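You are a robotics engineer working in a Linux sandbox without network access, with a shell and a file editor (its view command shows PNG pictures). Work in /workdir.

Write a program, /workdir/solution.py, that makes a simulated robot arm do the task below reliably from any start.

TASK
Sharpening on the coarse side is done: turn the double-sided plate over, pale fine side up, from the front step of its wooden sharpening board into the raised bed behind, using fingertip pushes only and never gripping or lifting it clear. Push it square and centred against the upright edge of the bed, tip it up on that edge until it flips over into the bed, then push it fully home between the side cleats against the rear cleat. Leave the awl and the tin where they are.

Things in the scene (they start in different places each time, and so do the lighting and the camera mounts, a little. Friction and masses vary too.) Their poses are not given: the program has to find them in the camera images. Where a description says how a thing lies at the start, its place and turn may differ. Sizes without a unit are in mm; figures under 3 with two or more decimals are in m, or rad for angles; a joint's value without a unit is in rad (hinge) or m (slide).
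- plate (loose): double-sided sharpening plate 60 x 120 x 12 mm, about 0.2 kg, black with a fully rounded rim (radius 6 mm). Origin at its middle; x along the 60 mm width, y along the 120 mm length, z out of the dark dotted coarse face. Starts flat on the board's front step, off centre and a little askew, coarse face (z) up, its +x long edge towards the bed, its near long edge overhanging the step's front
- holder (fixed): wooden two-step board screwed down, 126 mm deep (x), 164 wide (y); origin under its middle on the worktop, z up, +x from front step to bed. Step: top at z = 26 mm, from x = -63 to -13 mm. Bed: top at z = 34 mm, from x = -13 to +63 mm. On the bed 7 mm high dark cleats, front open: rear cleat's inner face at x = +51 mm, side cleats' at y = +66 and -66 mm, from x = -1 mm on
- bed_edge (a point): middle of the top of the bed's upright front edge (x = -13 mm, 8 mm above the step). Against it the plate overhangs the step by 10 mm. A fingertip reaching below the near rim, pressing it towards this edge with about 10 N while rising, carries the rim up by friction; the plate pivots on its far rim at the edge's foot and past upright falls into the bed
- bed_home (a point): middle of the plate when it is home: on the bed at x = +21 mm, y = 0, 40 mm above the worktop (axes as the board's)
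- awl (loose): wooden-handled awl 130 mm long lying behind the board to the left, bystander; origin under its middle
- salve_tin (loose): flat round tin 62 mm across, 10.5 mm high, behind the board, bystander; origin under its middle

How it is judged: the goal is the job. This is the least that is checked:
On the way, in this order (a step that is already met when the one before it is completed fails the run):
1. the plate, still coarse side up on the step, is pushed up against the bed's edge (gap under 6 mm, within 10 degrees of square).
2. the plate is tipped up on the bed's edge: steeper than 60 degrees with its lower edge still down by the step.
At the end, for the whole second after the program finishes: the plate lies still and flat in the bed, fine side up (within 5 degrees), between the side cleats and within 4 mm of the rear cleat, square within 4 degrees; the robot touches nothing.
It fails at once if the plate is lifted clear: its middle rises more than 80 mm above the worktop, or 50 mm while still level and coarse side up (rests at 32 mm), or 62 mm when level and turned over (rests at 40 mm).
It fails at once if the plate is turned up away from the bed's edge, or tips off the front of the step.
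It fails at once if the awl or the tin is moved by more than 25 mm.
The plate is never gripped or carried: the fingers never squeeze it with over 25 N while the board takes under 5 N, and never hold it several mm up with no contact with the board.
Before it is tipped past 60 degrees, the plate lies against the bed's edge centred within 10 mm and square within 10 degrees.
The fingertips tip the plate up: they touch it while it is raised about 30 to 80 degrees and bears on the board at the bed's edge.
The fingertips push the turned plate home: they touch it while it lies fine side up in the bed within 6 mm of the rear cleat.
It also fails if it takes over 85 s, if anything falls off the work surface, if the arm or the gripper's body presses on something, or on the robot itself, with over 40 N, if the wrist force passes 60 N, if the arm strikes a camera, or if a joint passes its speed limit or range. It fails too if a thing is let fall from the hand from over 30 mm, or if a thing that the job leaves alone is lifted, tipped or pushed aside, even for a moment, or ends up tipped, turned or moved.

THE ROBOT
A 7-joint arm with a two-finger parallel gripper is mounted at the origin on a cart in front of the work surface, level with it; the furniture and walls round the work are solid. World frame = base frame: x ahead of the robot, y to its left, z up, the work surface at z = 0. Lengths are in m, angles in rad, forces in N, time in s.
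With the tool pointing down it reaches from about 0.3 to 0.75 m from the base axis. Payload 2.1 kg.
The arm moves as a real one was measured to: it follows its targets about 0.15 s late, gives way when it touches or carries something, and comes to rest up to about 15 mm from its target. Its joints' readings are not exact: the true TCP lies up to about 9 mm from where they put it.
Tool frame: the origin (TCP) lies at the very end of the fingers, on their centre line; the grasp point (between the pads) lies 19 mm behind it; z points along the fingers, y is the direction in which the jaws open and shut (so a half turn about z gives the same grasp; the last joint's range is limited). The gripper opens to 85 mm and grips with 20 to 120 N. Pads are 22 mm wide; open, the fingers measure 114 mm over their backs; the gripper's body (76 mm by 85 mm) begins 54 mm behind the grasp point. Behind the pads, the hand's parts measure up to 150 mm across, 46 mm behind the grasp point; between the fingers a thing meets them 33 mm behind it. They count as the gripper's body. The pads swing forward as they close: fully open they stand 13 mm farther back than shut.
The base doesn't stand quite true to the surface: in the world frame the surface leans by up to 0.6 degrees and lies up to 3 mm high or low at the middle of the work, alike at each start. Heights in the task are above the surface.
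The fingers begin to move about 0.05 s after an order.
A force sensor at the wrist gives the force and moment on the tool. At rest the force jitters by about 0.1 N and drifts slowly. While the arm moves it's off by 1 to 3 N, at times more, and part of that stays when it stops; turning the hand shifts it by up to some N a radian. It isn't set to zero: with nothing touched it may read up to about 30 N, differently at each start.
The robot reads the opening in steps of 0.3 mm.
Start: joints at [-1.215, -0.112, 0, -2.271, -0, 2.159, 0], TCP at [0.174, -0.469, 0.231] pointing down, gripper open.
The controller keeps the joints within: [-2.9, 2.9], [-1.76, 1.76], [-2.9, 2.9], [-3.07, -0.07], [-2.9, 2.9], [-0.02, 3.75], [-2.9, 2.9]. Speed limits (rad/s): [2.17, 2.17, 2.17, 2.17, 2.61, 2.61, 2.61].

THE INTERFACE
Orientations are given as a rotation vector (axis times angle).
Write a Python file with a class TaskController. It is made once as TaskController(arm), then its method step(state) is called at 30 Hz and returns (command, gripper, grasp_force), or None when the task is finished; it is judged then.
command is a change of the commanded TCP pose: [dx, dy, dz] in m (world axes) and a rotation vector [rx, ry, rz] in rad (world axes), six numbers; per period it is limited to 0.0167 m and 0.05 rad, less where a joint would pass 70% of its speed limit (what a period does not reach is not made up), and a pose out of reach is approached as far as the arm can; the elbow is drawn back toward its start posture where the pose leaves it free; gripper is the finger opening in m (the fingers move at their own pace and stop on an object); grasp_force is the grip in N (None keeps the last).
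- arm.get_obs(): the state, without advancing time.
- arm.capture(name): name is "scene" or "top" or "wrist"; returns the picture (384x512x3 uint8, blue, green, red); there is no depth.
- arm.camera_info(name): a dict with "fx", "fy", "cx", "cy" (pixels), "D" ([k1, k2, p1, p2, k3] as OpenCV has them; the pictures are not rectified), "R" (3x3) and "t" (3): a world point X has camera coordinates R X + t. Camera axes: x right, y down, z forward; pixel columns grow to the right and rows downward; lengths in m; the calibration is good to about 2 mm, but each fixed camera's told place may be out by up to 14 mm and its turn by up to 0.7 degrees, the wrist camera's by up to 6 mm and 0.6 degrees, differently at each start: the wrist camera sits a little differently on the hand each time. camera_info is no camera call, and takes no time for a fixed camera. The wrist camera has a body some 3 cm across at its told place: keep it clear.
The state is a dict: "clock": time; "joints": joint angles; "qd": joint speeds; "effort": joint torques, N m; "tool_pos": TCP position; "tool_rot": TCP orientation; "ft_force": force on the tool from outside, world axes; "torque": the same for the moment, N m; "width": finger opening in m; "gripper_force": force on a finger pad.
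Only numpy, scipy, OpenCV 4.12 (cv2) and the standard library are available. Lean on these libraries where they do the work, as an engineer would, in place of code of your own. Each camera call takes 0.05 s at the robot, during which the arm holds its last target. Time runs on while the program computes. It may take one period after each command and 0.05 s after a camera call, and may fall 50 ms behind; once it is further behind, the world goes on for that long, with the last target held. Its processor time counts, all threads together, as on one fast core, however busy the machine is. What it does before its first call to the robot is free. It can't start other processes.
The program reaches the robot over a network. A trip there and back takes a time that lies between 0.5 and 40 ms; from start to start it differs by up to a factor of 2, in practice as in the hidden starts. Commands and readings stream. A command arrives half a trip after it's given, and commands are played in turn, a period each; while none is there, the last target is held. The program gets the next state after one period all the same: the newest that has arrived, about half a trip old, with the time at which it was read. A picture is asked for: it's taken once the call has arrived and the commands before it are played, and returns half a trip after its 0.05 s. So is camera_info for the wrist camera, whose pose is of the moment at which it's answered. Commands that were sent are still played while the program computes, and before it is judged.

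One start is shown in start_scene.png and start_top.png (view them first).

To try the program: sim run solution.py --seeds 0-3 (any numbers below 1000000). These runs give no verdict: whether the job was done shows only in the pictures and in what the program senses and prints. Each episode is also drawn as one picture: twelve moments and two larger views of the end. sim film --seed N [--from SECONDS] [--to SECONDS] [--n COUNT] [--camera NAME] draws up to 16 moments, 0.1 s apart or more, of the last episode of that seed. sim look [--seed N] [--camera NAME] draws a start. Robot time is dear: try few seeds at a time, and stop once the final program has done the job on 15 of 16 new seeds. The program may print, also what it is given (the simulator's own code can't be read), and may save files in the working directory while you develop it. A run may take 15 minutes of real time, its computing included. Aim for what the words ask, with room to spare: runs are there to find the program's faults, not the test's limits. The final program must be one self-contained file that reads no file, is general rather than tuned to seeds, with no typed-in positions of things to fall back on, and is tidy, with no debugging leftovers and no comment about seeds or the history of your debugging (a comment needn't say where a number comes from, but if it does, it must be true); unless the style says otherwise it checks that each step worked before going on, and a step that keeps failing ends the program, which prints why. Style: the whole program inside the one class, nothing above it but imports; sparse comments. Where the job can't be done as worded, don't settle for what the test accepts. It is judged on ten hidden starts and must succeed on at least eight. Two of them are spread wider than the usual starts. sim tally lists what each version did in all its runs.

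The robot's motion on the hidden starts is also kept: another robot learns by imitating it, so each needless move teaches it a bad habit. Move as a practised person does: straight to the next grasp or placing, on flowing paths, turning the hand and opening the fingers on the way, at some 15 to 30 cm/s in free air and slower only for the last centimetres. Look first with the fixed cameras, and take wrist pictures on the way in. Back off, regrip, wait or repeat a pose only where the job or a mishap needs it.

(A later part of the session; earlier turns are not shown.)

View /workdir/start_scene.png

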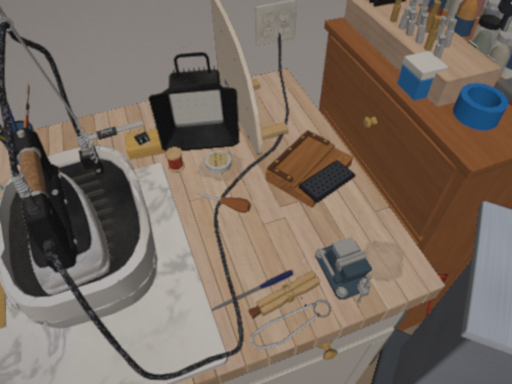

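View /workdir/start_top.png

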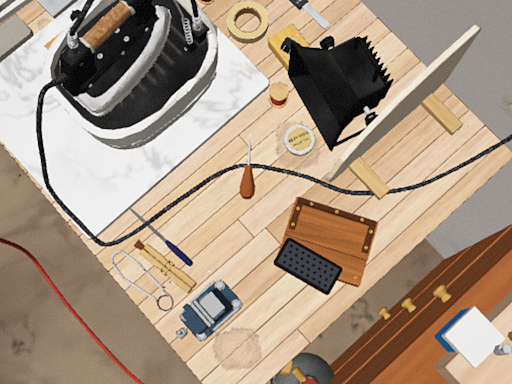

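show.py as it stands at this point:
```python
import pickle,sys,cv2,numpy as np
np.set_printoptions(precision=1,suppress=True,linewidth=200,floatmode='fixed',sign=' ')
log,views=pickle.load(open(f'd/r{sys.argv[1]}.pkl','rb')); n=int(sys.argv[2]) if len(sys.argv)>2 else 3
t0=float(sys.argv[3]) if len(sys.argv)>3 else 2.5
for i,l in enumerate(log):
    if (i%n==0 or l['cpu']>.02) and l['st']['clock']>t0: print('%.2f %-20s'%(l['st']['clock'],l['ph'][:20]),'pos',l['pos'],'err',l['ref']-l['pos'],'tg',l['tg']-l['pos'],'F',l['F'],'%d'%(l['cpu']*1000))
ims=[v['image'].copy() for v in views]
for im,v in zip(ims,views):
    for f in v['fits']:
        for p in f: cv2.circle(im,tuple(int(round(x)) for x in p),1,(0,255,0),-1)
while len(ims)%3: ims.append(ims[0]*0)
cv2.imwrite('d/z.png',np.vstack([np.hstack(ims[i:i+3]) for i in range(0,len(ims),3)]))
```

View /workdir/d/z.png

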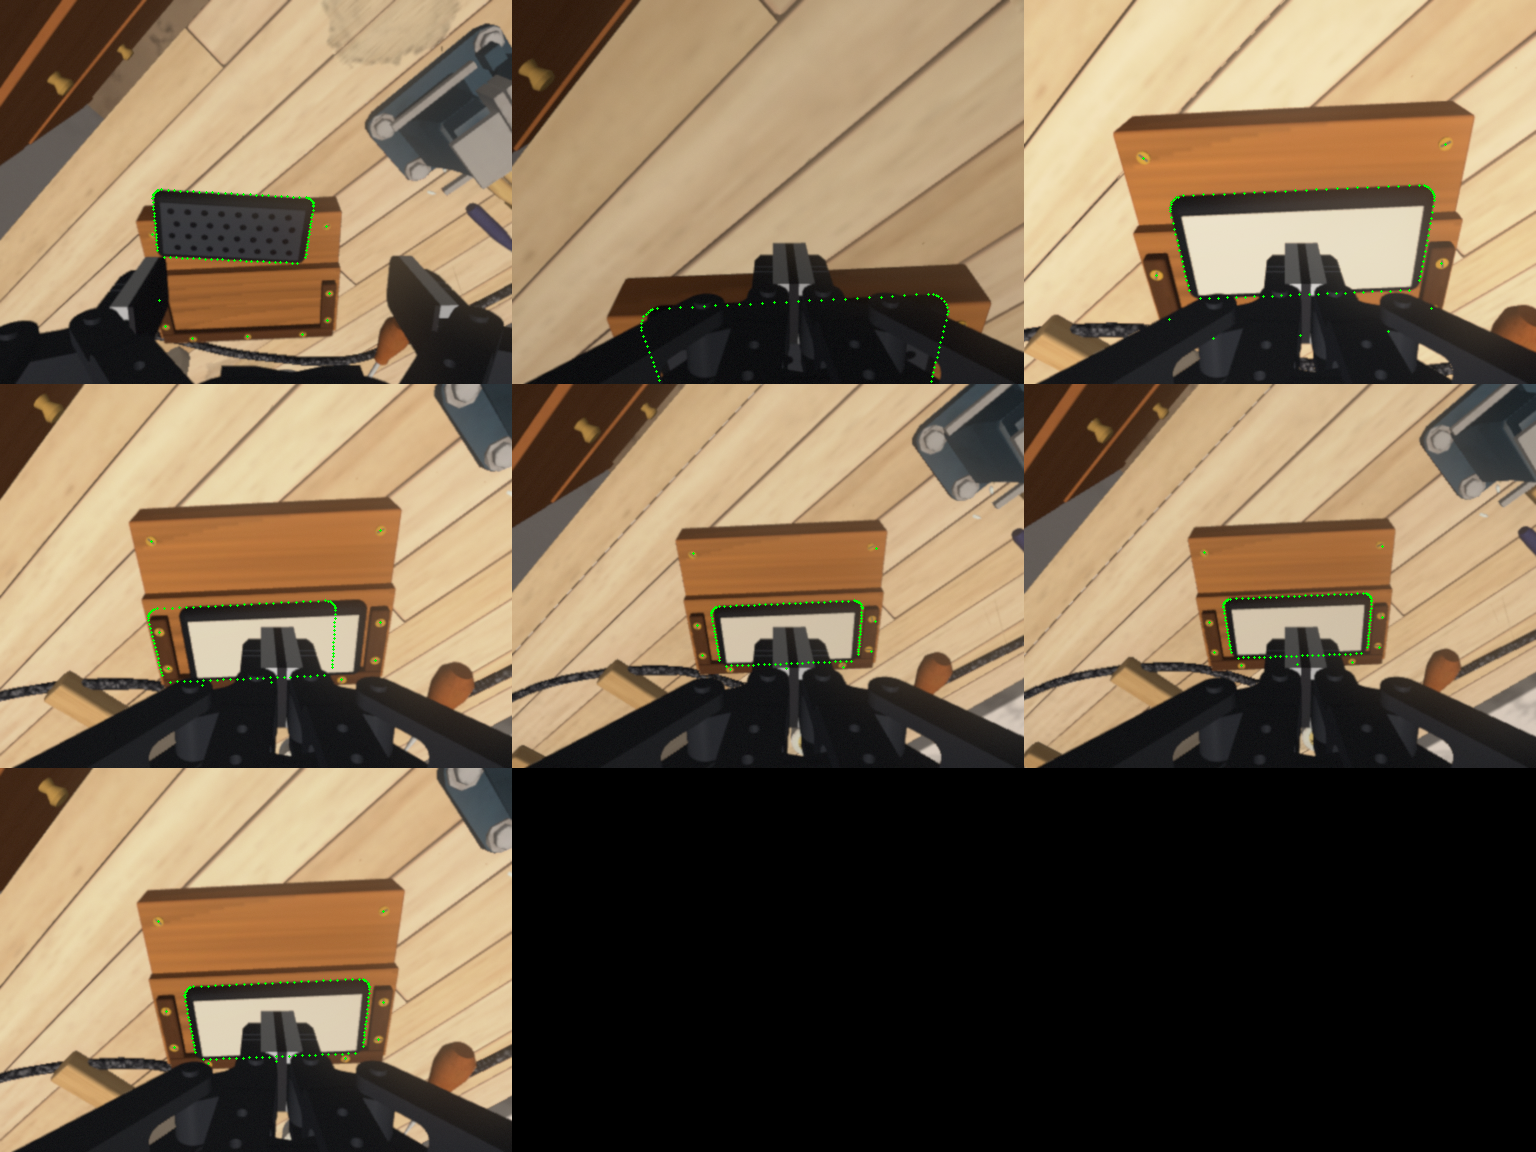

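```bash
cd /workdir; python3 show.py 3 3 4 | head -58; cat > t3.py <<'E'
import pickle,numpy as np,cv2
np.set_printoptions(precision=2,suppress=True,linewidth=200)
for k in (1,2):
  log,views=pickle.load(open(f'd/r{k}.pkl','rb'))
  for l in log:
    s=l['st']
    if 1.5<s['clock']<1.95: print('%.2f'%s['clock'],s['tool_pos'],s['qd'],s['ft_force'],s['effort'])
  q=np.array([l['st']['qd'] for l in log]); i=abs(q).max(1).argmax(); print(log[i]['st']['clock'],q[i])
o=[]
for k,i in ((1,0),(1,4),(2,2),(3,0),(3,1+2),(2,0)):
    im=pickle.load(open(f'd/r{k}.pkl','rb'))[1][i]['image']
    b,g,r=cv2.split(cv2.GaussianBlur(im,(0,0),.8).astype('f4')); o.append(np.clip((g-b)/(r+20)*500,0,255).astype('u1'))
cv2.imwrite('d/z.png',np.vstack([np.hstack(o[:3]),np.hstack(o[3:])]))
E
python3 t3.py
```

View /workdir/d/z.png

```bash
cd /workdir; sim film --seed 2 --from 0.6 --to 2.8 --n 12
```

```text
4.03 push_to_edge/push_to pos [-99.7   1.7  14.8] err [-0.4 -0.3  1.2] tg [ 6.9  1.2 -2.1] F [ 0.1  0.6 -0.0] 0
4.12 push_to_edge/push_to pos [-97.1   1.3  15.3] err [ 0.0  0.1  0.7] tg [ 7.4  1.7 -2.6] F [ 0.2  0.4 -0.2] 2
4.22 push_to_edge/push_to pos [-94.2   1.5  15.6] err [ 0.0 -0.2  0.3] tg [ 7.1  1.3 -2.9] F [ 0.2  0.3 -0.2] 0
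4.33 push_to_edge/push_to pos [-91.6   1.8  15.6] err [ 0.3 -0.5  0.4] tg [ 6.9  0.8 -2.6] F [ 0.6  0.5 -0.1] 1
4.42 push_to_edge/push_to pos [-89.0   1.8  15.5] err [ 0.4 -0.4  0.5] tg [ 6.5  0.7 -2.4] F [ 1.0  0.5 -0.4] 1
4.53 push_to_edge/push_to pos [-86.8   1.4  15.5] err [ 0.5  0.0  0.5] tg [ 6.0  1.2 -2.2] F [ 1.1  0.5 -0.6] 0
4.62 push_to_edge/push_to pos [-84.6   1.0  15.5] err [ 0.5  0.4  0.5] tg [ 5.3  1.7 -2.1] F [ 1.2  0.6 -0.4] 2
4.72 push_to_edge/push_to pos [-82.8   1.0  15.5] err [ 0.3  0.4  0.5] tg [ 4.8  1.7 -1.9] F [ 0.8  0.5  0.0] 1
4.83 push_to_edge/push_to pos [-81.3   1.2  15.5] err [ 0.2  0.2  0.5] tg [ 4.3  1.3  0.1] F [ 1.1  0.5 -0.2] 0
4.92 push_to_edge/push_to pos [-80.2   1.3  15.6] err [-0.1  0.0  0.4] tg [ 11.8   0.8   2.1] F [ 0.9  0.5  0.5] 18
5.03 push_to_edge/slide/g pos [-79.3   1.3  15.9] err [-1.0  0.1  0.1] tg [ 12.3   0.5   2.1] F [ 4.4  0.4  1.1] 1
5.12 push_to_edge/slide/g pos [-79.2   1.3  15.8] err [-1.2  0.1  0.2] tg [12.0 -1.2  2.4] F [ 6.1  0.3  0.1] 1
5.22 push_to_edge/slide/g pos [-79.1   1.3  15.8] err [-1.2 -0.2  0.2] tg [11.9 -0.9  2.5] F [ 6.6  0.4 -0.3] 0
5.33 push_to_edge/slide/g pos [-79.1   1.2  15.8] err [-1.2 -0.5  0.2] tg [11.9 -0.8  2.5] F [ 6.4  0.0  0.0] 0
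5.42 push_to_edge/slide/g pos [-79.1   1.1  15.8] err [-1.2 -0.9  0.2] tg [11.9 -0.1  2.6] F [ 6.3 -1.0  0.3] 0
5.53 push_to_edge/slide   pos [-79.1   1.2  15.8] err [-1.2 -1.1  0.2] tg [11.9 -0.6  2.7] F [ 6.1 -0.6  0.4] 2
5.62 push_to_edge/slide   pos [-79.1   1.2  15.8] err [-1.2 -1.2  0.2] tg [11.8 -0.9  2.7] F [ 6.2 -0.5  0.4] 3
5.72 push_to_edge/slide   pos [-79.1   1.1  15.8] err [-1.2 -1.1  0.2] tg [11.8 -1.2  2.7] F [ 6.1 -0.6  0.3] 1
5.83 push_to_edge/slide   pos [-79.1   1.1  15.8] err [-1.2 -1.1  0.2] tg [11.8 -1.4  2.8] F [ 6.1 -1.2  0.5] 1
5.92 push_to_edge/slide   pos [-79.1   1.1  15.8] err [-1.2 -1.1  0.2] tg [11.8 -1.6  2.8] F [ 6.1 -1.1  0.6] 0
6.03 push_to_edge/slide   pos [-79.1   1.1  15.8] err [-1.2 -1.1  0.2] tg [11.8 -1.8  2.8] F [ 6.0 -1.2  0.5] 0
6.12 push_to_edge/slide   pos [-79.1   1.1  15.8] err [-1.2 -1.1  0.2] tg [11.8 -2.0  2.9] F [ 5.9 -1.4  0.7] 0
6.19 push_to_edge/slide/g pos [-79.1   1.1  15.8] err [-1.2 -1.1  0.2] tg [11.9 -2.2  2.9] F [ 5.8 -1.6  0.6] 41
6.29 push_to_edge/slide/g pos [-79.1   1.1  15.8] err [-1.2 -1.1  0.2] tg [11.9 -2.5  2.9] F [ 5.9 -1.7  0.8] 2
6.39 push_to_edge/slide/g pos [-79.1   1.1  15.9] err [-1.2 -1.1  0.2] tg [11.9 -4.8  2.8] F [ 5.8 -1.7  0.8] 1
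6.49 push_to_edge/slide/g pos [-79.2   0.9  15.9] err [-1.2 -1.4  0.1] tg [11.9 -7.0  2.8] F [ 5.7 -1.8  0.8] 2
6.59 push_to_edge/slide/g pos [-79.2  -0.2  15.9] err [-1.1 -1.3  0.1] tg [12.1 -5.3  2.9] F [ 5.7 -2.1  0.4] 0
6.69 push_to_edge/slide/g pos [-79.2  -2.4  16.0] err [-1.1 -0.4  0.1] tg [12.1 -3.5  2.8] F [ 5.8 -1.9  0.9] 0
6.79 push_to_edge/slide/g pos [-79.3  -4.2  15.9] err [-1.0  0.4  0.1] tg [12.2 -1.8  2.9] F [ 5.8 -1.5  0.8] 1
6.89 push_to_edge/slide   pos [-79.3  -4.2  15.8] err [-1.0 -0.0  0.2] tg [12.1 -2.2  3.0] F [ 6.0 -0.7  0.7] 2
6.92 tip_over             pos [-79.3  -4.2  15.8] err [-1.1 -0.1  0.2] tg [11.5 -2.5  4.7] F [ 6.1 -0.8  0.7] 34
7.07 tip_over             pos [-79.3  -4.2  15.8] err [-1.0 -0.1  0.2] tg [ 7.6 -2.8 12.4] F [ 6.1 -1.1  0.7] 1
7.17 tip_over             pos [-79.3  -4.2  15.9] err [-1.1 -0.1  0.8] tg [ 3.5 -2.3 16.1] F [ 6.1 -0.8  1.0] 2
7.27 tip_over             pos [-79.2  -4.3  16.9] err [-1.1 -0.0  1.6] tg [ 3.1 -1.8 19.0] F [ 6.4 -1.1  1.4] 1
7.37 tip_over             pos [-79.2  -4.3  20.0] err [-1.0  0.0  1.4] tg [ 3.6 -1.5 19.8] F [ 5.8 -0.9  0.9] 1
7.47 tip_over             pos [-78.9  -4.5  24.7] err [-1.0  0.2  0.3] tg [ 3.6 -1.3 18.6] F [ 5.6 -1.2  0.2] 0
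7.57 tip_over             pos [-77.9  -5.0  30.3] err [-1.3  0.7 -0.9] tg [ 4.2 -1.6 15.9] F [ 5.1 -0.6  0.2] 2
7.67 tip_over             pos [-76.5  -5.3  35.7] err [-1.5  1.0 -1.5] tg [ 6.8 -1.5 13.1] F [ 3.8  0.4 -0.4] 2
7.77 tip_over             pos [-74.7  -5.7  40.7] err [-1.7  1.4 -1.5] tg [ 5.2 -0.8 11.6] F [ 3.7 -0.0 -0.9] 1
7.87 tip_over             pos [-73.1  -6.0  44.2] err [-1.1  1.7 -0.1] tg [  4.7   0.0  12.2] F [ 3.8  0.4 -1.2] 0
7.97 tip_over             pos [-71.4  -6.2  47.4] err [-0.2  1.9  1.4] tg [  5.2   1.3  13.1] F [ 2.8  0.0 -0.6] 0
8.07 tip_over             pos [-68.9  -6.5  51.4] err [ 0.4  2.2  1.7] tg [  5.6   4.4  12.9] F [ 1.5  0.2 -0.1] 1
8.17 tip_over             pos [-65.5  -6.6  56.0] err [ 0.0  2.3  0.9] tg [  4.9   6.5  10.9] F [ 0.7  0.9  0.7] 0
8.27 tip_over/glide       pos [-61.7  -5.7  60.3] err [-0.6  1.4 -0.3] tg [ 4.1  3.4  9.1] F [ 0.9  0.8 -0.2] 1
8.37 tip_over/glide       pos [-58.8  -3.6  63.3] err [-0.5 -0.7 -0.7] tg [ 6.0 -0.7  6.7] F [ 0.7  0.9 -0.2] 0
8.47 tip_over/glide       pos [-56.1  -3.0  65.7] err [ 0.2 -1.3 -0.7] tg [12.0 -1.4 -0.4] F [ 0.6  0.1  0.2] 1
8.57 tip_over/glide       pos [-52.4  -3.8  68.0] err [ 0.8 -0.5 -1.2] tg [14.6 -0.6 -3.0] F [ 0.6 -0.1  0.1] 0
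8.67 tip_over/glide       pos [-47.0  -4.5  69.6] err [ 0.6  0.2 -1.9] tg [15.5  0.1 -5.6] F [ 1.0  0.3 -0.9] 1
8.77 tip_over/glide       pos [-40.7  -4.7  69.8] err [ 0.1  0.4 -1.7] tg [14.8  0.3 -6.6] F [ 1.0  0.0 -0.4] 2
8.87 tip_over/glide       pos [-34.2  -4.5  68.5] err [-0.4  0.2 -0.8] tg [13.1  0.0 -6.0] F [ 0.8  0.7  0.0] 0
8.97 tip_over/glide       pos [-28.1  -4.3  66.7] err [-0.6  0.0  0.3] tg [10.6 -0.4 -4.4] F [-0.6  0.5  0.4] 0
9.07 tip_over/glide       pos [-22.8  -4.3  65.0] err [-0.8 -0.0  1.0] tg [ 7.5 -0.5 -2.6] F [-0.3 -0.1  0.0] 2
9.17 tip_over/glide       pos [-18.7  -4.5  64.0] err [-0.8  0.2  1.2] tg [ 4.3 -0.3 -1.2] F [-0.3  0.3 -0.3] 2
9.27 tip_over/glide       pos [-16.0  -4.7  63.6] err [-0.8  0.4  0.9] tg [ 1.7  0.3 -0.5] F [ 0.2  0.3  0.0] 0
9.37 tip_over/glide       pos [-14.7  -4.7  63.6] err [-0.7  0.4  0.5] tg [ 0.5  1.2 -0.3] F [ 0.3  0.4 -0.0] 0
9.43 push_home/glide      pos [-14.3  -5.0  65.0] err [-0.6  0.3  0.2] tg [ 0.5  0.9 -0.6] F [ 0.2  0.2 -0.0] 66
9.53 push_home/glide      pos [-14.3  -5.0  65.0] err [-0.5  0.3  0.2] tg [-1.7  1.0  0.1] F [ 0.3  0.4 -0.2] 2
9.63 push_home/glide      pos [-14.3  -5.0  65.0] err [-0.7  0.3  0.2] tg [-11.1   0.4   5.2] F [ 0.4  0.5 -0.1] 1
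1.52 [ 0.3  -0.22  0.22] [ 0.75 -0.43  0.3  -0.4   0.31  0.21 -0.04] [ 2.01 -4.36 -1.95] [ 0.46 -9.76 -2.1  22.55  1.43  3.8  -0.42]
1.56 [ 0.31 -0.21  0.22] [ 0.76 -0.38  0.31 -0.37  0.31  0.23 -0.02] [ 1.43 -4.01 -2.35] [ 0.36 -9.2  -2.29 22.57  1.43  3.83 -0.43]
1.59 [ 0.31 -0.2   0.22] [ 0.76 -0.33  0.32 -0.34  0.31  0.25 -0.01] [ 0.78 -2.22 -3.45] [ 0.27 -8.72 -2.49 22.57  1.43  3.84 -0.43]
1.62 [ 0.32 -0.19  0.22] [ 0.76 -0.27  0.32 -0.3   0.31  0.26  0.  ] [ 1.21 -2.71 -3.49] [ 0.18 -8.29 -2.68 22.57  1.43  3.85 -0.43]
1.66 [ 0.33 -0.18  0.22] [ 0.72 -0.23  0.31 -0.25  0.16  0.35 -0.  ] [-2.3  -5.14  1.54] [ 0.35 -7.61 -2.76 22.13  2.1   3.53 -0.32]
1.69 [ 0.33 -0.17  0.22] [ 0.68 -0.19  0.3  -0.2   0.21  0.33  0.  ] [-0.39 -6.68  0.67] [ 1.05 -6.64 -2.34 21.3   2.1   3.25 -0.39]
1.73 [ 0.34 -0.16  0.22] [ 0.66 -0.14  0.31 -0.16  0.23  0.31  0.  ] [-1.75 -6.89  1.59] [ 1.34 -6.22 -2.11 21.09  2.    3.28 -0.37]
1.76 [ 0.34 -0.15  0.22] [ 0.62 -0.08  0.32 -0.13  0.24  0.32  0.01] [-1.7  -7.28  2.25] [ 1.61 -5.72 -1.87 20.73  2.17  3.15 -0.17]
1.79 [ 0.35 -0.14  0.22] [ 0.63 -0.01  0.39 -0.12  0.43  0.26 -0.  ] [ 0.33 -3.68 -0.4 ] [ 1.12 -6.1  -1.78 21.21  1.48  3.57  0.33]
1.82 [ 0.35 -0.13  0.22] [ 0.63  0.03  0.43 -0.12  0.42  0.29  0.  ] [ 2.68 -2.98 -0.25] [ 0.67 -6.26 -2.67 21.64  1.28  3.84  0.37]
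1.86 [ 0.36 -0.12  0.22] [ 0.62  0.07  0.43 -0.11  0.37  0.32  0.  ] [ 1.92 -2.51  0.65] [ 0.17 -6.3  -3.5  21.91  1.3   3.95  0.46]
1.89 [ 0.36 -0.11  0.21] [ 0.61  0.1   0.41 -0.1   0.32  0.37  0.  ] [ 1.53 -2.88 -1.  ] [-0.24 -6.19 -4.1  22.05  1.35  3.99  0.5 ]
1.93 [ 0.37 -0.1   0.21] [ 0.6   0.18  0.35 -0.07  0.23  0.4   0.  ] [ 2.6  -2.51 -1.87] [-0.49 -5.03 -4.92 22.13  1.33  4.05 -0.08]
1.5917 [ 0.76 -0.33  0.32 -0.34  0.31  0.25 -0.01]
1.51 [ 0.32 -0.24  0.22] [ 0.62 -0.26  0.4  -0.31  0.23  0.29  0.22] [  0.3   -1.95 -11.17] [  0.33 -12.22  -2.9   22.19   1.43   3.83   0.56]
1.54 [ 0.33 -0.23  0.22] [ 0.64 -0.22  0.39 -0.28  0.22  0.3   0.23] [ -0.27  -0.75 -11.71] [  0.21 -11.82  -3.11  22.17   1.43   3.84   0.55]
1.57 [ 0.34 -0.22  0.22] [ 0.64 -0.17  0.38 -0.24  0.21  0.32  0.23] [-0.69 -0.88 -9.74] [  0.09 -11.47  -3.3   22.16   1.44   3.86   0.55]
1.61 [ 0.34 -0.21  0.22] [ 0.64 -0.11  0.37 -0.21  0.19  0.33  0.24] [ 0.28 -1.66 -9.9 ] [ -0.02 -11.21  -3.46  22.13   1.45   3.87   0.56]
1.64 [ 0.35 -0.2   0.22] [ 0.57 -0.09  0.33 -0.15  0.01  0.4   0.25] [-4.31 -5.5  -4.49] [  0.6  -10.22  -3.2   21.31   2.39   3.42   0.66]
1.68 [ 0.36 -0.19  0.22] [ 0.54 -0.06  0.32 -0.11  0.06  0.35  0.23] [-2.5  -4.5  -6.34] [ 1.44 -9.47 -2.51 20.75  2.2   3.33  0.53]
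1.71 [ 0.36 -0.19  0.22] [ 0.52 -0.02  0.32 -0.08  0.07  0.34  0.2 ] [-3.   -5.88 -5.73] [ 1.81 -9.08 -2.23 20.53  2.21  3.35  0.57]
1.74 [ 0.37 -0.18  0.22] [ 0.48  0.    0.31 -0.06  0.04  0.33  0.2 ] [-4.72 -7.14 -3.98] [ 2.33 -8.39 -1.91 20.14  2.41  3.26  0.6 ]
1.77 [ 0.37 -0.17  0.22] [ 0.52  0.04  0.33 -0.06  0.21  0.3   0.19] [-0.58 -3.87 -8.98] [ 2.22 -7.99 -1.94 20.33  1.59  3.49  0.48]
1.81 [ 0.38 -0.16  0.22] [ 0.55  0.13  0.36 -0.06  0.23  0.33  0.18] [ -0.24  -1.65 -10.03] [ 1.09 -7.2  -2.87 20.91  1.34  3.8   0.56]
1.84 [ 0.38 -0.15  0.22] [ 0.56  0.22  0.37 -0.03  0.18  0.38  0.23] [ 0.71 -1.75 -9.77] [ 0.21 -7.6  -3.73 21.24  1.33  3.91  0.59]
1.88 [ 0.39 -0.14  0.21] [ 0.54  0.31  0.36 -0.    0.11  0.43  0.26] [-0.56 -1.77 -8.7 ] [-0.39 -8.52 -4.38 21.42  1.38  3.96  0.58]
1.91 [ 0.4  -0.13  0.21] [ 0.52  0.35  0.33 -0.01  0.06  0.48  0.28] [-0.8  -1.57 -8.1 ] [-0.79 -9.4  -4.77 21.74  1.4   3.92  0.56]
1.94 [ 0.4  -0.12  0.21] [ 0.47  0.38  0.29 -0.    0.    0.51  0.27] [ -1.38  -0.7  -10.17] [ -0.98 -10.2   -4.97  22.26   1.45   3.95   0.54]
3.425 [-0.27  0.55 -0.02  0.09 -1.78  0.35  1.45]
Traceback (most recent call last):
  File "/workdir/show.py", line 6, in <module>
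    if (i%n==0 or l['cpu']>.02) and l['st']['clock']>t0: print('%.2f %-20s'%(l['st']['clock'],l['ph'][:20]),'pos',l['pos'],'err',l['ref']-l['pos'],'tg',l['tg']-l['pos'],'F',l['F'],'%d'%(l['cpu']*1000))
                                                         ~~~~~^^^^^^^^^^^^^^^^^^^^^^^^^^^^^^^^^^^^^^^^^^^^^^^^^^^^^^^^^^^^^^^^^^^^^^^^^^^^^^^^^^^^^^^^^^^^^^^^^^^^^^^^^^^^^^^^^^^^^^^^^^^^^^^^^^^^^^^^^^^
BrokenPipeError: [Errno 32] Broken pipe
```

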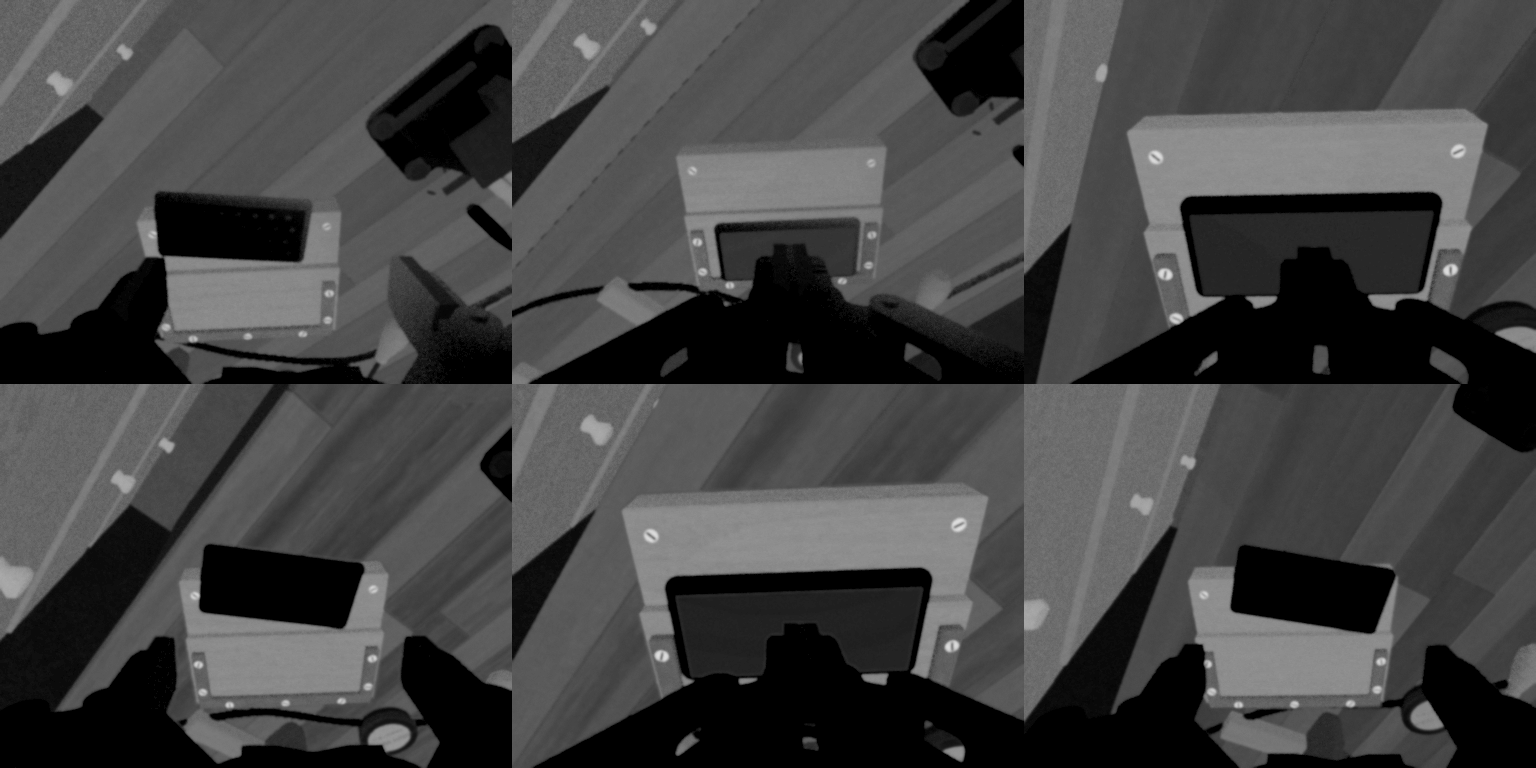

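```text
picture: /workdir/pics/part_0_2.png
```

View /workdir/pics/part_0_2.png

```bash
cd /workdir; cat > t4.py <<'E'
import pickle,numpy as np,cv2
from scipy.spatial.transform import Rotation as R
np.set_printoptions(precision=2,suppress=True,linewidth=200)
log,views=pickle.load(open(f'd/r2.pkl','rb'))
for l in log[::2]:
    s=l['st']
    if 2.6<s['clock']<4.6: print('%.2f'%s['clock'],l['pos'],l['ref']-l['pos'],s['joints'],s['qd'],np.degrees((R.from_rotvec(l['tr'])*R.from_rotvec(s['tool_rot']).inv()).as_rotvec()))
for k in (0,1,2,3):
    log,views=pickle.load(open(f'd/r{k}.pkl','rb'))
    print(k,max(l['st']['joints'][5] for l in log))
    for l in log[38:56]: print('  %.2f'%l['st']['clock'],l['wp'].round(),l['F'].round(1))
for s,p,r in pickle.load(open('d/e1.pkl','rb'))[0][46:62]: print('%.2f'%s['clock'],s['tool_pos'].round(3)*1000,s['ft_force'])
E
python3 t4.py
```

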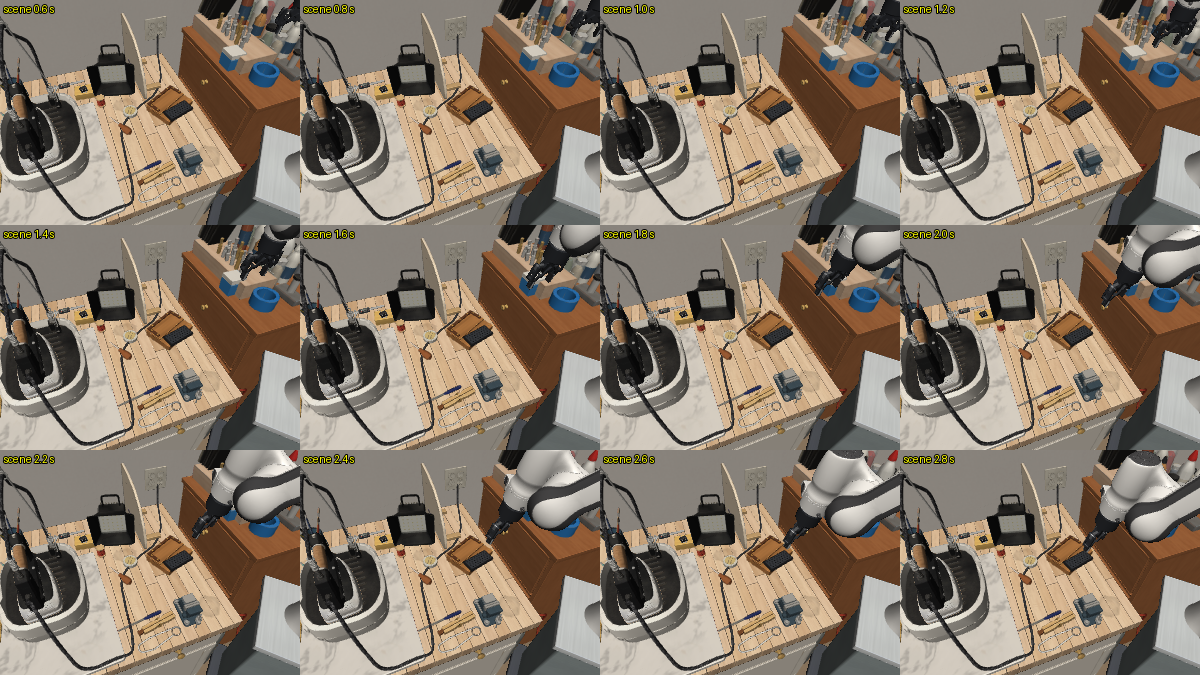

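```text
2.64 [-100.04    1.44  154.13] [ 0.02 -1.52  1.2 ] [-0.51 -0.26  0.46 -2.73  0.13  2.74  0.14] [-0.    0.23 -0.   -0.09 -0.12  0.3   0.13] [-0.26 -1.37 -0.96]
2.79 [-98.64   6.08 143.96] [ 0.68 -1.62  7.24] [-0.51 -0.23  0.46 -2.74  0.11  2.78  0.16] [ 0.    0.18 -0.   -0.03 -0.14  0.21  0.12] [-0.54 -1.24 -1.01]
2.86 [-98.37   6.55 140.92] [ 0.39 -2.04  4.95] [-0.51 -0.22  0.46 -2.74  0.1   2.79  0.17] [ 0.    0.13 -0.01  0.   -0.16  0.13  0.12] [-0.63 -1.24 -0.98]
2.92 [-97.61   6.55 138.99] [-0.42 -1.93  1.44] [-0.51 -0.22  0.46 -2.74  0.08  2.8   0.18] [ 0.    0.12 -0.03  0.   -0.29  0.13  0.22] [-0.42 -1.22 -0.98]
2.99 [-97.11   6.37 136.48] [-1.11 -1.43 -2.09] [-0.51 -0.21  0.46 -2.74  0.06  2.81  0.2 ] [-0.01  0.16 -0.01 -0.04 -0.38  0.2   0.33] [-0.04 -1.23 -0.95]
3.06 [-97.68   6.69 131.73] [-0.98 -1.09 -4.34] [-0.51 -0.19  0.46 -2.75  0.03  2.82  0.22] [-0.02  0.24 -0.   -0.09 -0.47  0.32  0.41] [ 0.27 -1.27 -0.88]
3.12 [-99.3    6.78 124.15] [-0.06 -0.12 -4.86] [-0.52 -0.17  0.46 -2.75 -0.    2.85  0.25] [-0.07  0.35 -0.   -0.14 -0.65  0.44  0.53] [ 0.64 -1.33 -0.84]
3.19 [-101.35    6.6   114.24] [ 1.04  1.48 -4.14] [-0.53 -0.15  0.46 -2.76 -0.06  2.88  0.3 ] [-0.2   0.45  0.07 -0.12 -0.97  0.52  0.78] [ 1.11 -1.42 -0.83]
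3.26 [-103.24    7.16  103.03] [ 1.76  2.65 -3.05] [-0.54 -0.11  0.46 -2.77 -0.13  2.92  0.36] [-0.34  0.54  0.15 -0.06 -1.38  0.52  1.1 ] [ 1.68 -1.5  -0.84]
3.33 [-104.7     8.87   91.64] [ 1.93  2.85 -2.41] [-0.57 -0.08  0.48 -2.77 -0.24  2.95  0.44] [-0.39  0.59  0.14  0.   -1.65  0.5   1.35] [ 2.26 -1.43 -0.86]
3.39 [-106.52   11.18   80.81] [ 2.4   2.51 -2.61] [-0.59 -0.04  0.48 -2.77 -0.35  2.98  0.54] [-0.31  0.56 -0.01  0.05 -1.77  0.41  1.43] [ 2.6  -1.18 -0.86]
3.46 [-108.01   14.17   71.43] [ 2.62  1.4  -4.17] [-0.61 -0.    0.48 -2.76 -0.47  3.    0.63] [-0.14  0.54 -0.15  0.15 -1.77  0.28  1.44] [ 2.61 -1.15 -0.9 ]
3.52 [-107.35   17.28   63.85] [ 0.84 -0.05 -7.02] [-0.61  0.03  0.46 -2.75 -0.58  3.02  0.72] [ 0.11  0.55 -0.38  0.29 -1.56  0.18  1.27] [ 2.26 -0.89 -0.68]
3.59 [-104.44   18.69   57.09] [-2.91 -0.12 -9.84] [-0.59  0.07  0.42 -2.73 -0.68  3.03  0.8 ] [ 0.4   0.55 -0.73  0.33 -1.47  0.19  1.17] [ 1.79 -0.7  -0.49]
3.66 [-101.89   18.42   49.48] [ -5.97   1.11 -10.63] [-0.56  0.11  0.37 -2.71 -0.77  3.05  0.88] [ 0.61  0.53 -0.89  0.29 -1.29  0.2   1.03] [ 1.3  -0.57 -0.28]
3.73 [-101.7    18.97   40.71] [-6.28  1.12 -8.91] [-0.51  0.14  0.31 -2.69 -0.85  3.06  0.94] [ 0.71  0.48 -0.88  0.24 -1.1   0.19  0.94] [ 0.87 -0.65 -0.2 ]
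3.79 [-103.02   20.46   32.23] [-4.65 -0.17 -6.03] [-0.47  0.17  0.25 -2.67 -0.92  3.07  1.  ] [ 0.71  0.4  -0.8   0.2  -0.9   0.16  0.81] [ 0.56 -0.83 -0.21]
3.86 [-104.29   21.82   25.36] [-2.65 -1.6  -3.36] [-0.42  0.19  0.2  -2.66 -0.97  3.08  1.05] [ 0.63  0.29 -0.68  0.17 -0.67  0.12  0.63] [ 0.43 -0.97 -0.24]
3.92 [-104.59   22.5    20.65] [-1.24 -2.49 -1.54] [-0.38  0.21  0.16 -2.65 -1.01  3.09  1.09] [ 0.51  0.19 -0.54  0.14 -0.45  0.08  0.44] [ 0.61 -0.63  0.53]
3.99 [-103.88   22.36   17.91] [-0.51 -2.61 -0.59] [-0.35  0.22  0.13 -2.64 -1.03  3.09  1.11] [ 0.38  0.11 -0.41  0.11 -0.24  0.05  0.23] [ 0.68 -0.58  0.77]
4.06 [-102.42   21.7    16.71] [-0.27 -2.16 -0.32] [-0.33  0.23  0.11 -2.64 -1.04  3.09  1.11] [ 0.12  0.06 -0.12  0.07 -0.01 -0.   -0.  ] [ 0.45 -0.31  0.69]
4.12 [-100.57   21.74   16.76] [-0.22 -2.3  -0.7 ] [-0.33  0.23  0.11 -2.63 -1.04  3.09  1.11] [-0.    0.03 -0.    0.06  0.04  0.01 -0.06] [-0.6   0.73  0.33]
4.19 [-98.54  21.53  17.27] [-0.27 -2.11 -1.26] [-0.33  0.23  0.11 -2.63 -1.03  3.09  1.11] [ 0.    0.02 -0.01  0.05  0.11 -0.   -0.12] [-0.58  0.84  0.3 ]
4.26 [-96.59  20.53  17.62] [-0.22 -1.12 -1.63] [-0.33  0.23  0.11 -2.63 -1.02  3.09  1.09] [ 0.    0.02 -0.04  0.03  0.22 -0.   -0.25] [-1.02  0.91  0.41]
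4.33 [-94.91  18.74  17.47] [ 0.09  0.67 -1.48] [-0.33  0.23  0.1  -2.62 -1.01  3.09  1.08] [ 0.04  0.04 -0.09  0.04  0.16 -0.   -0.19] [-0.98  0.86  0.42]
4.39 [-93.44  17.37  16.94] [ 0.6   2.04 -0.96] [-0.33  0.24  0.09 -2.62 -1.    3.09  1.07] [ 0.14  0.05 -0.14  0.06  0.04 -0.02 -0.05] [-0.89  0.81  0.39]
4.46 [-92.25  17.26  16.23] [ 1.34  2.14 -0.25] [-0.31  0.24  0.08 -2.62 -1.    3.09  1.07] [ 0.18  0.06 -0.14  0.06  0.08 -0.   -0.04] [-0.82  0.78  0.39]
4.53 [-90.91  17.91  15.63] [1.85 1.49 0.35] [-0.3   0.24  0.08 -2.61 -0.99  3.09  1.06] [ 0.16  0.05 -0.1   0.06  0.17 -0.03 -0.11] [-0.72  0.69  0.42]
4.59 [-89.49  18.51  15.17] [2.17 0.89 0.82] [-0.29  0.25  0.07 -2.61 -0.98  3.09  1.06] [ 0.13  0.04 -0.07  0.06  0.21 -0.04 -0.15] [-0.4   0.42  0.49]
0 3.0359234499097445
  1.41 [ 329. -228.  224.] [ 2.1 -7.6 12.9]
  1.44 [ 335. -218.  223.] [ 1.  -5.6 12.5]
  1.48 [ 341. -209.  222.] [ 1.5 -7.1 11.8]
  1.51 [ 346. -199.  221.] [ 1.1 -7.5 12.8]
  1.54 [ 352. -189.  220.] [ 2.6 -7.7 12.4]
  1.57 [ 358. -180.  218.] [8.5 2.9 0.9]
  1.61 [ 364. -173.  219.] [ 3.  -4.4  6.1]
  1.64 [ 369. -166.  219.] [ 1.4 -5.6  9.4]
  1.68 [ 375. -157.  217.] [ 1.4 -5.2 12. ]
  1.71 [ 380. -147.  216.] [ 1.4 -6.7 12.6]
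  1.74 [ 385. -138.  213.] [ 2.  -6.5 12.2]
  1.77 [ 390. -128.  211.] [ 3.  -7.2 13.2]
  1.81 [ 395. -119.  208.] [ 3.  -7.  13.8]
  1.84 [ 400. -110.  206.] [ 2.1 -6.8 13.4]
  1.88 [ 405. -101.  203.] [ 2.2 -6.7 13.1]
  1.91 [410. -93. 201.] [ 1.5 -6.8 12.5]
  1.94 [414. -86. 198.] [ 1.  -7.2 13.2]
  1.98 [418. -79. 196.] [ 2.2 -5.8 13.1]
1 3.226842118022746
  1.43 [ 286. -256.  225.] [-3.3 -2.5  0.2]
  1.46 [ 292. -245.  224.] [-2.  -3.4  0.4]
  1.49 [ 297. -233.  224.] [-0.8 -2.7 -1. ]
  1.52 [ 303. -222.  223.] [-1.  -2.4 -1.1]
  1.56 [ 308. -211.  222.] [-0.5 -2.8 -0.7]
  1.59 [ 314. -200.  221.] [ 0.1 -4.6  0.4]
  1.62 [ 320. -189.  221.] [-0.3 -4.1  0.4]
  1.66 [ 325. -178.  220.] [ 3.3 -1.8 -4.6]
  1.69 [ 331. -169.  220.] [ 1.5 -0.2 -3.8]
  1.73 [ 336. -160.  220.] [ 2.8 -0.  -4.7]
  1.76 [ 341. -151.  220.] [ 2.8  0.3 -5.3]
  1.79 [ 347. -141.  219.] [ 0.6 -3.1 -2.7]
  1.82 [ 352. -130.  218.] [-1.8 -3.7 -2.8]
  1.86 [ 356. -120.  216.] [-1.1 -4.2 -3.7]
  1.89 [ 361. -109.  214.] [-0.6 -3.9 -2.1]
  1.93 [ 365. -100.  212.] [-1.7 -4.2 -1.2]
  1.96 [370. -91. 210.] [-0.9 -4.7 -0.5]
  1.99 [374. -82. 208.] [-1.  -4.8 -1.3]
2 3.143096784964565
  1.44 [ 310. -263.  224.] [ 0.4 -0.7  1. ]
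  1.48 [ 317. -252.  223.] [-0.6 -1.   1.4]
  1.51 [ 324. -242.  222.] [-0.3 -0.8  0.9]
  1.54 [ 330. -231.  222.] [ 0.6 -1.8  1.4]
  1.57 [ 337. -221.  221.] [ 0.9 -1.5 -0.6]
  1.61 [ 343. -211.  220.] [-0.2 -1.1 -0.4]
  1.64 [ 350. -201.  219.] [ 3.   4.  -5.8]
  1.68 [ 356. -194.  219.] [ 1.5  2.5 -4. ]
  1.71 [ 362. -186.  219.] [ 1.6  3.9 -4.6]
  1.74 [ 368. -178.  219.] [ 2.8  5.7 -6.3]
  1.77 [ 373. -170.  219.] [-0.1  1.3 -1.3]
  1.81 [ 379. -161.  217.] [ 0.3 -0.9 -0.3]
  1.84 [ 385. -150.  215.] [-0.7 -1.1 -0.5]
  1.88 [ 390. -140.  213.] [ 0.5 -0.7 -1.6]
  1.91 [ 396. -131.  210.] [ 0.8 -0.8 -2.2]
  1.94 [ 401. -122.  207.] [ 1.6 -1.5 -0.1]
  1.98 [ 406. -114.  204.] [ 1.4 -2.4  0.7]
  2.01 [ 411. -107.  200.] [ 2.2 -2.1  0.8]
3 3.2365088615327715
  1.42 [ 315. -252.  221.] [-0.1  0.1 -0.3]
  1.45 [ 322. -242.  220.] [-0.8  0.2 -0.4]
  1.48 [ 328. -232.  219.] [ 4.9  3.9 -5.3]
  1.52 [ 334. -224.  219.] [ 4.1  3.8 -3.3]
  1.55 [ 340. -216.  219.] [ 3.5  5.2 -4.7]
  1.58 [ 346. -209.  219.] [ 6.   5.7 -7.3]
  1.62 [ 351. -201.  219.] [ 6.4  5.9 -9.3]
  1.65 [ 357. -194.  219.] [  8.3   7.3 -10.6]
  1.68 [ 362. -187.  219.] [  7.1   8.  -12.5]
  1.72 [ 367. -181.  218.] [  7.5   9.5 -13.8]
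  1.75 [ 372. -174.  218.] [ 0.2  4.  -4.5]
  1.78 [ 377. -164.  216.] [ 1.1  1.3 -1.5]
  1.82 [ 382. -153.  212.] [ 0.9  0.  -0.4]
  1.85 [ 387. -142.  207.] [ 1.1  0.7 -0.2]
  1.88 [ 392. -132.  203.] [ 0.9 -0.5  2.3]
  1.92 [ 397. -124.  198.] [ 0.2 -0.9  1.9]
  1.95 [ 401. -117.  194.] [-0.5 -0.1  0.2]
  1.98 [ 405. -111.  191.] [-0.1 -1.3  0.1]
1.61 [ 304. -282.  219.] [  1.57   8.46 -11.37]
1.64 [ 310. -273.  219.] [  1.91   7.1  -10.48]
1.68 [ 316. -263.  218.] [  1.25   6.27 -12.47]
1.71 [ 322. -254.  218.] [  0.64   6.11 -10.59]
1.74 [ 328. -245.  218.] [  0.84   6.26 -11.01]
1.77 [ 334. -236.  218.] [  0.     7.1  -11.74]
1.81 [ 340. -227.  218.] [ -0.45   6.3  -11.57]
1.84 [ 346. -218.  218.] [  0.3    5.4  -10.87]
1.88 [ 352. -209.  219.] [  0.02   5.   -10.18]
1.91 [ 358. -200.  219.] [-0.14  4.56 -9.81]
1.94 [ 364. -192.  219.] [  0.45   4.63 -10.22]
1.98 [ 369. -183.  219.] [-1.22  3.67 -9.57]
2.01 [ 375. -175.  219.] [  1.23   5.44 -11.84]
2.04 [ 380. -166.  218.] [  1.74   6.73 -12.86]
2.08 [ 386. -156.  218.] [  0.72   6.65 -13.16]
2.11 [ 391. -147.  217.] [  0.56   7.21 -12.62]
```

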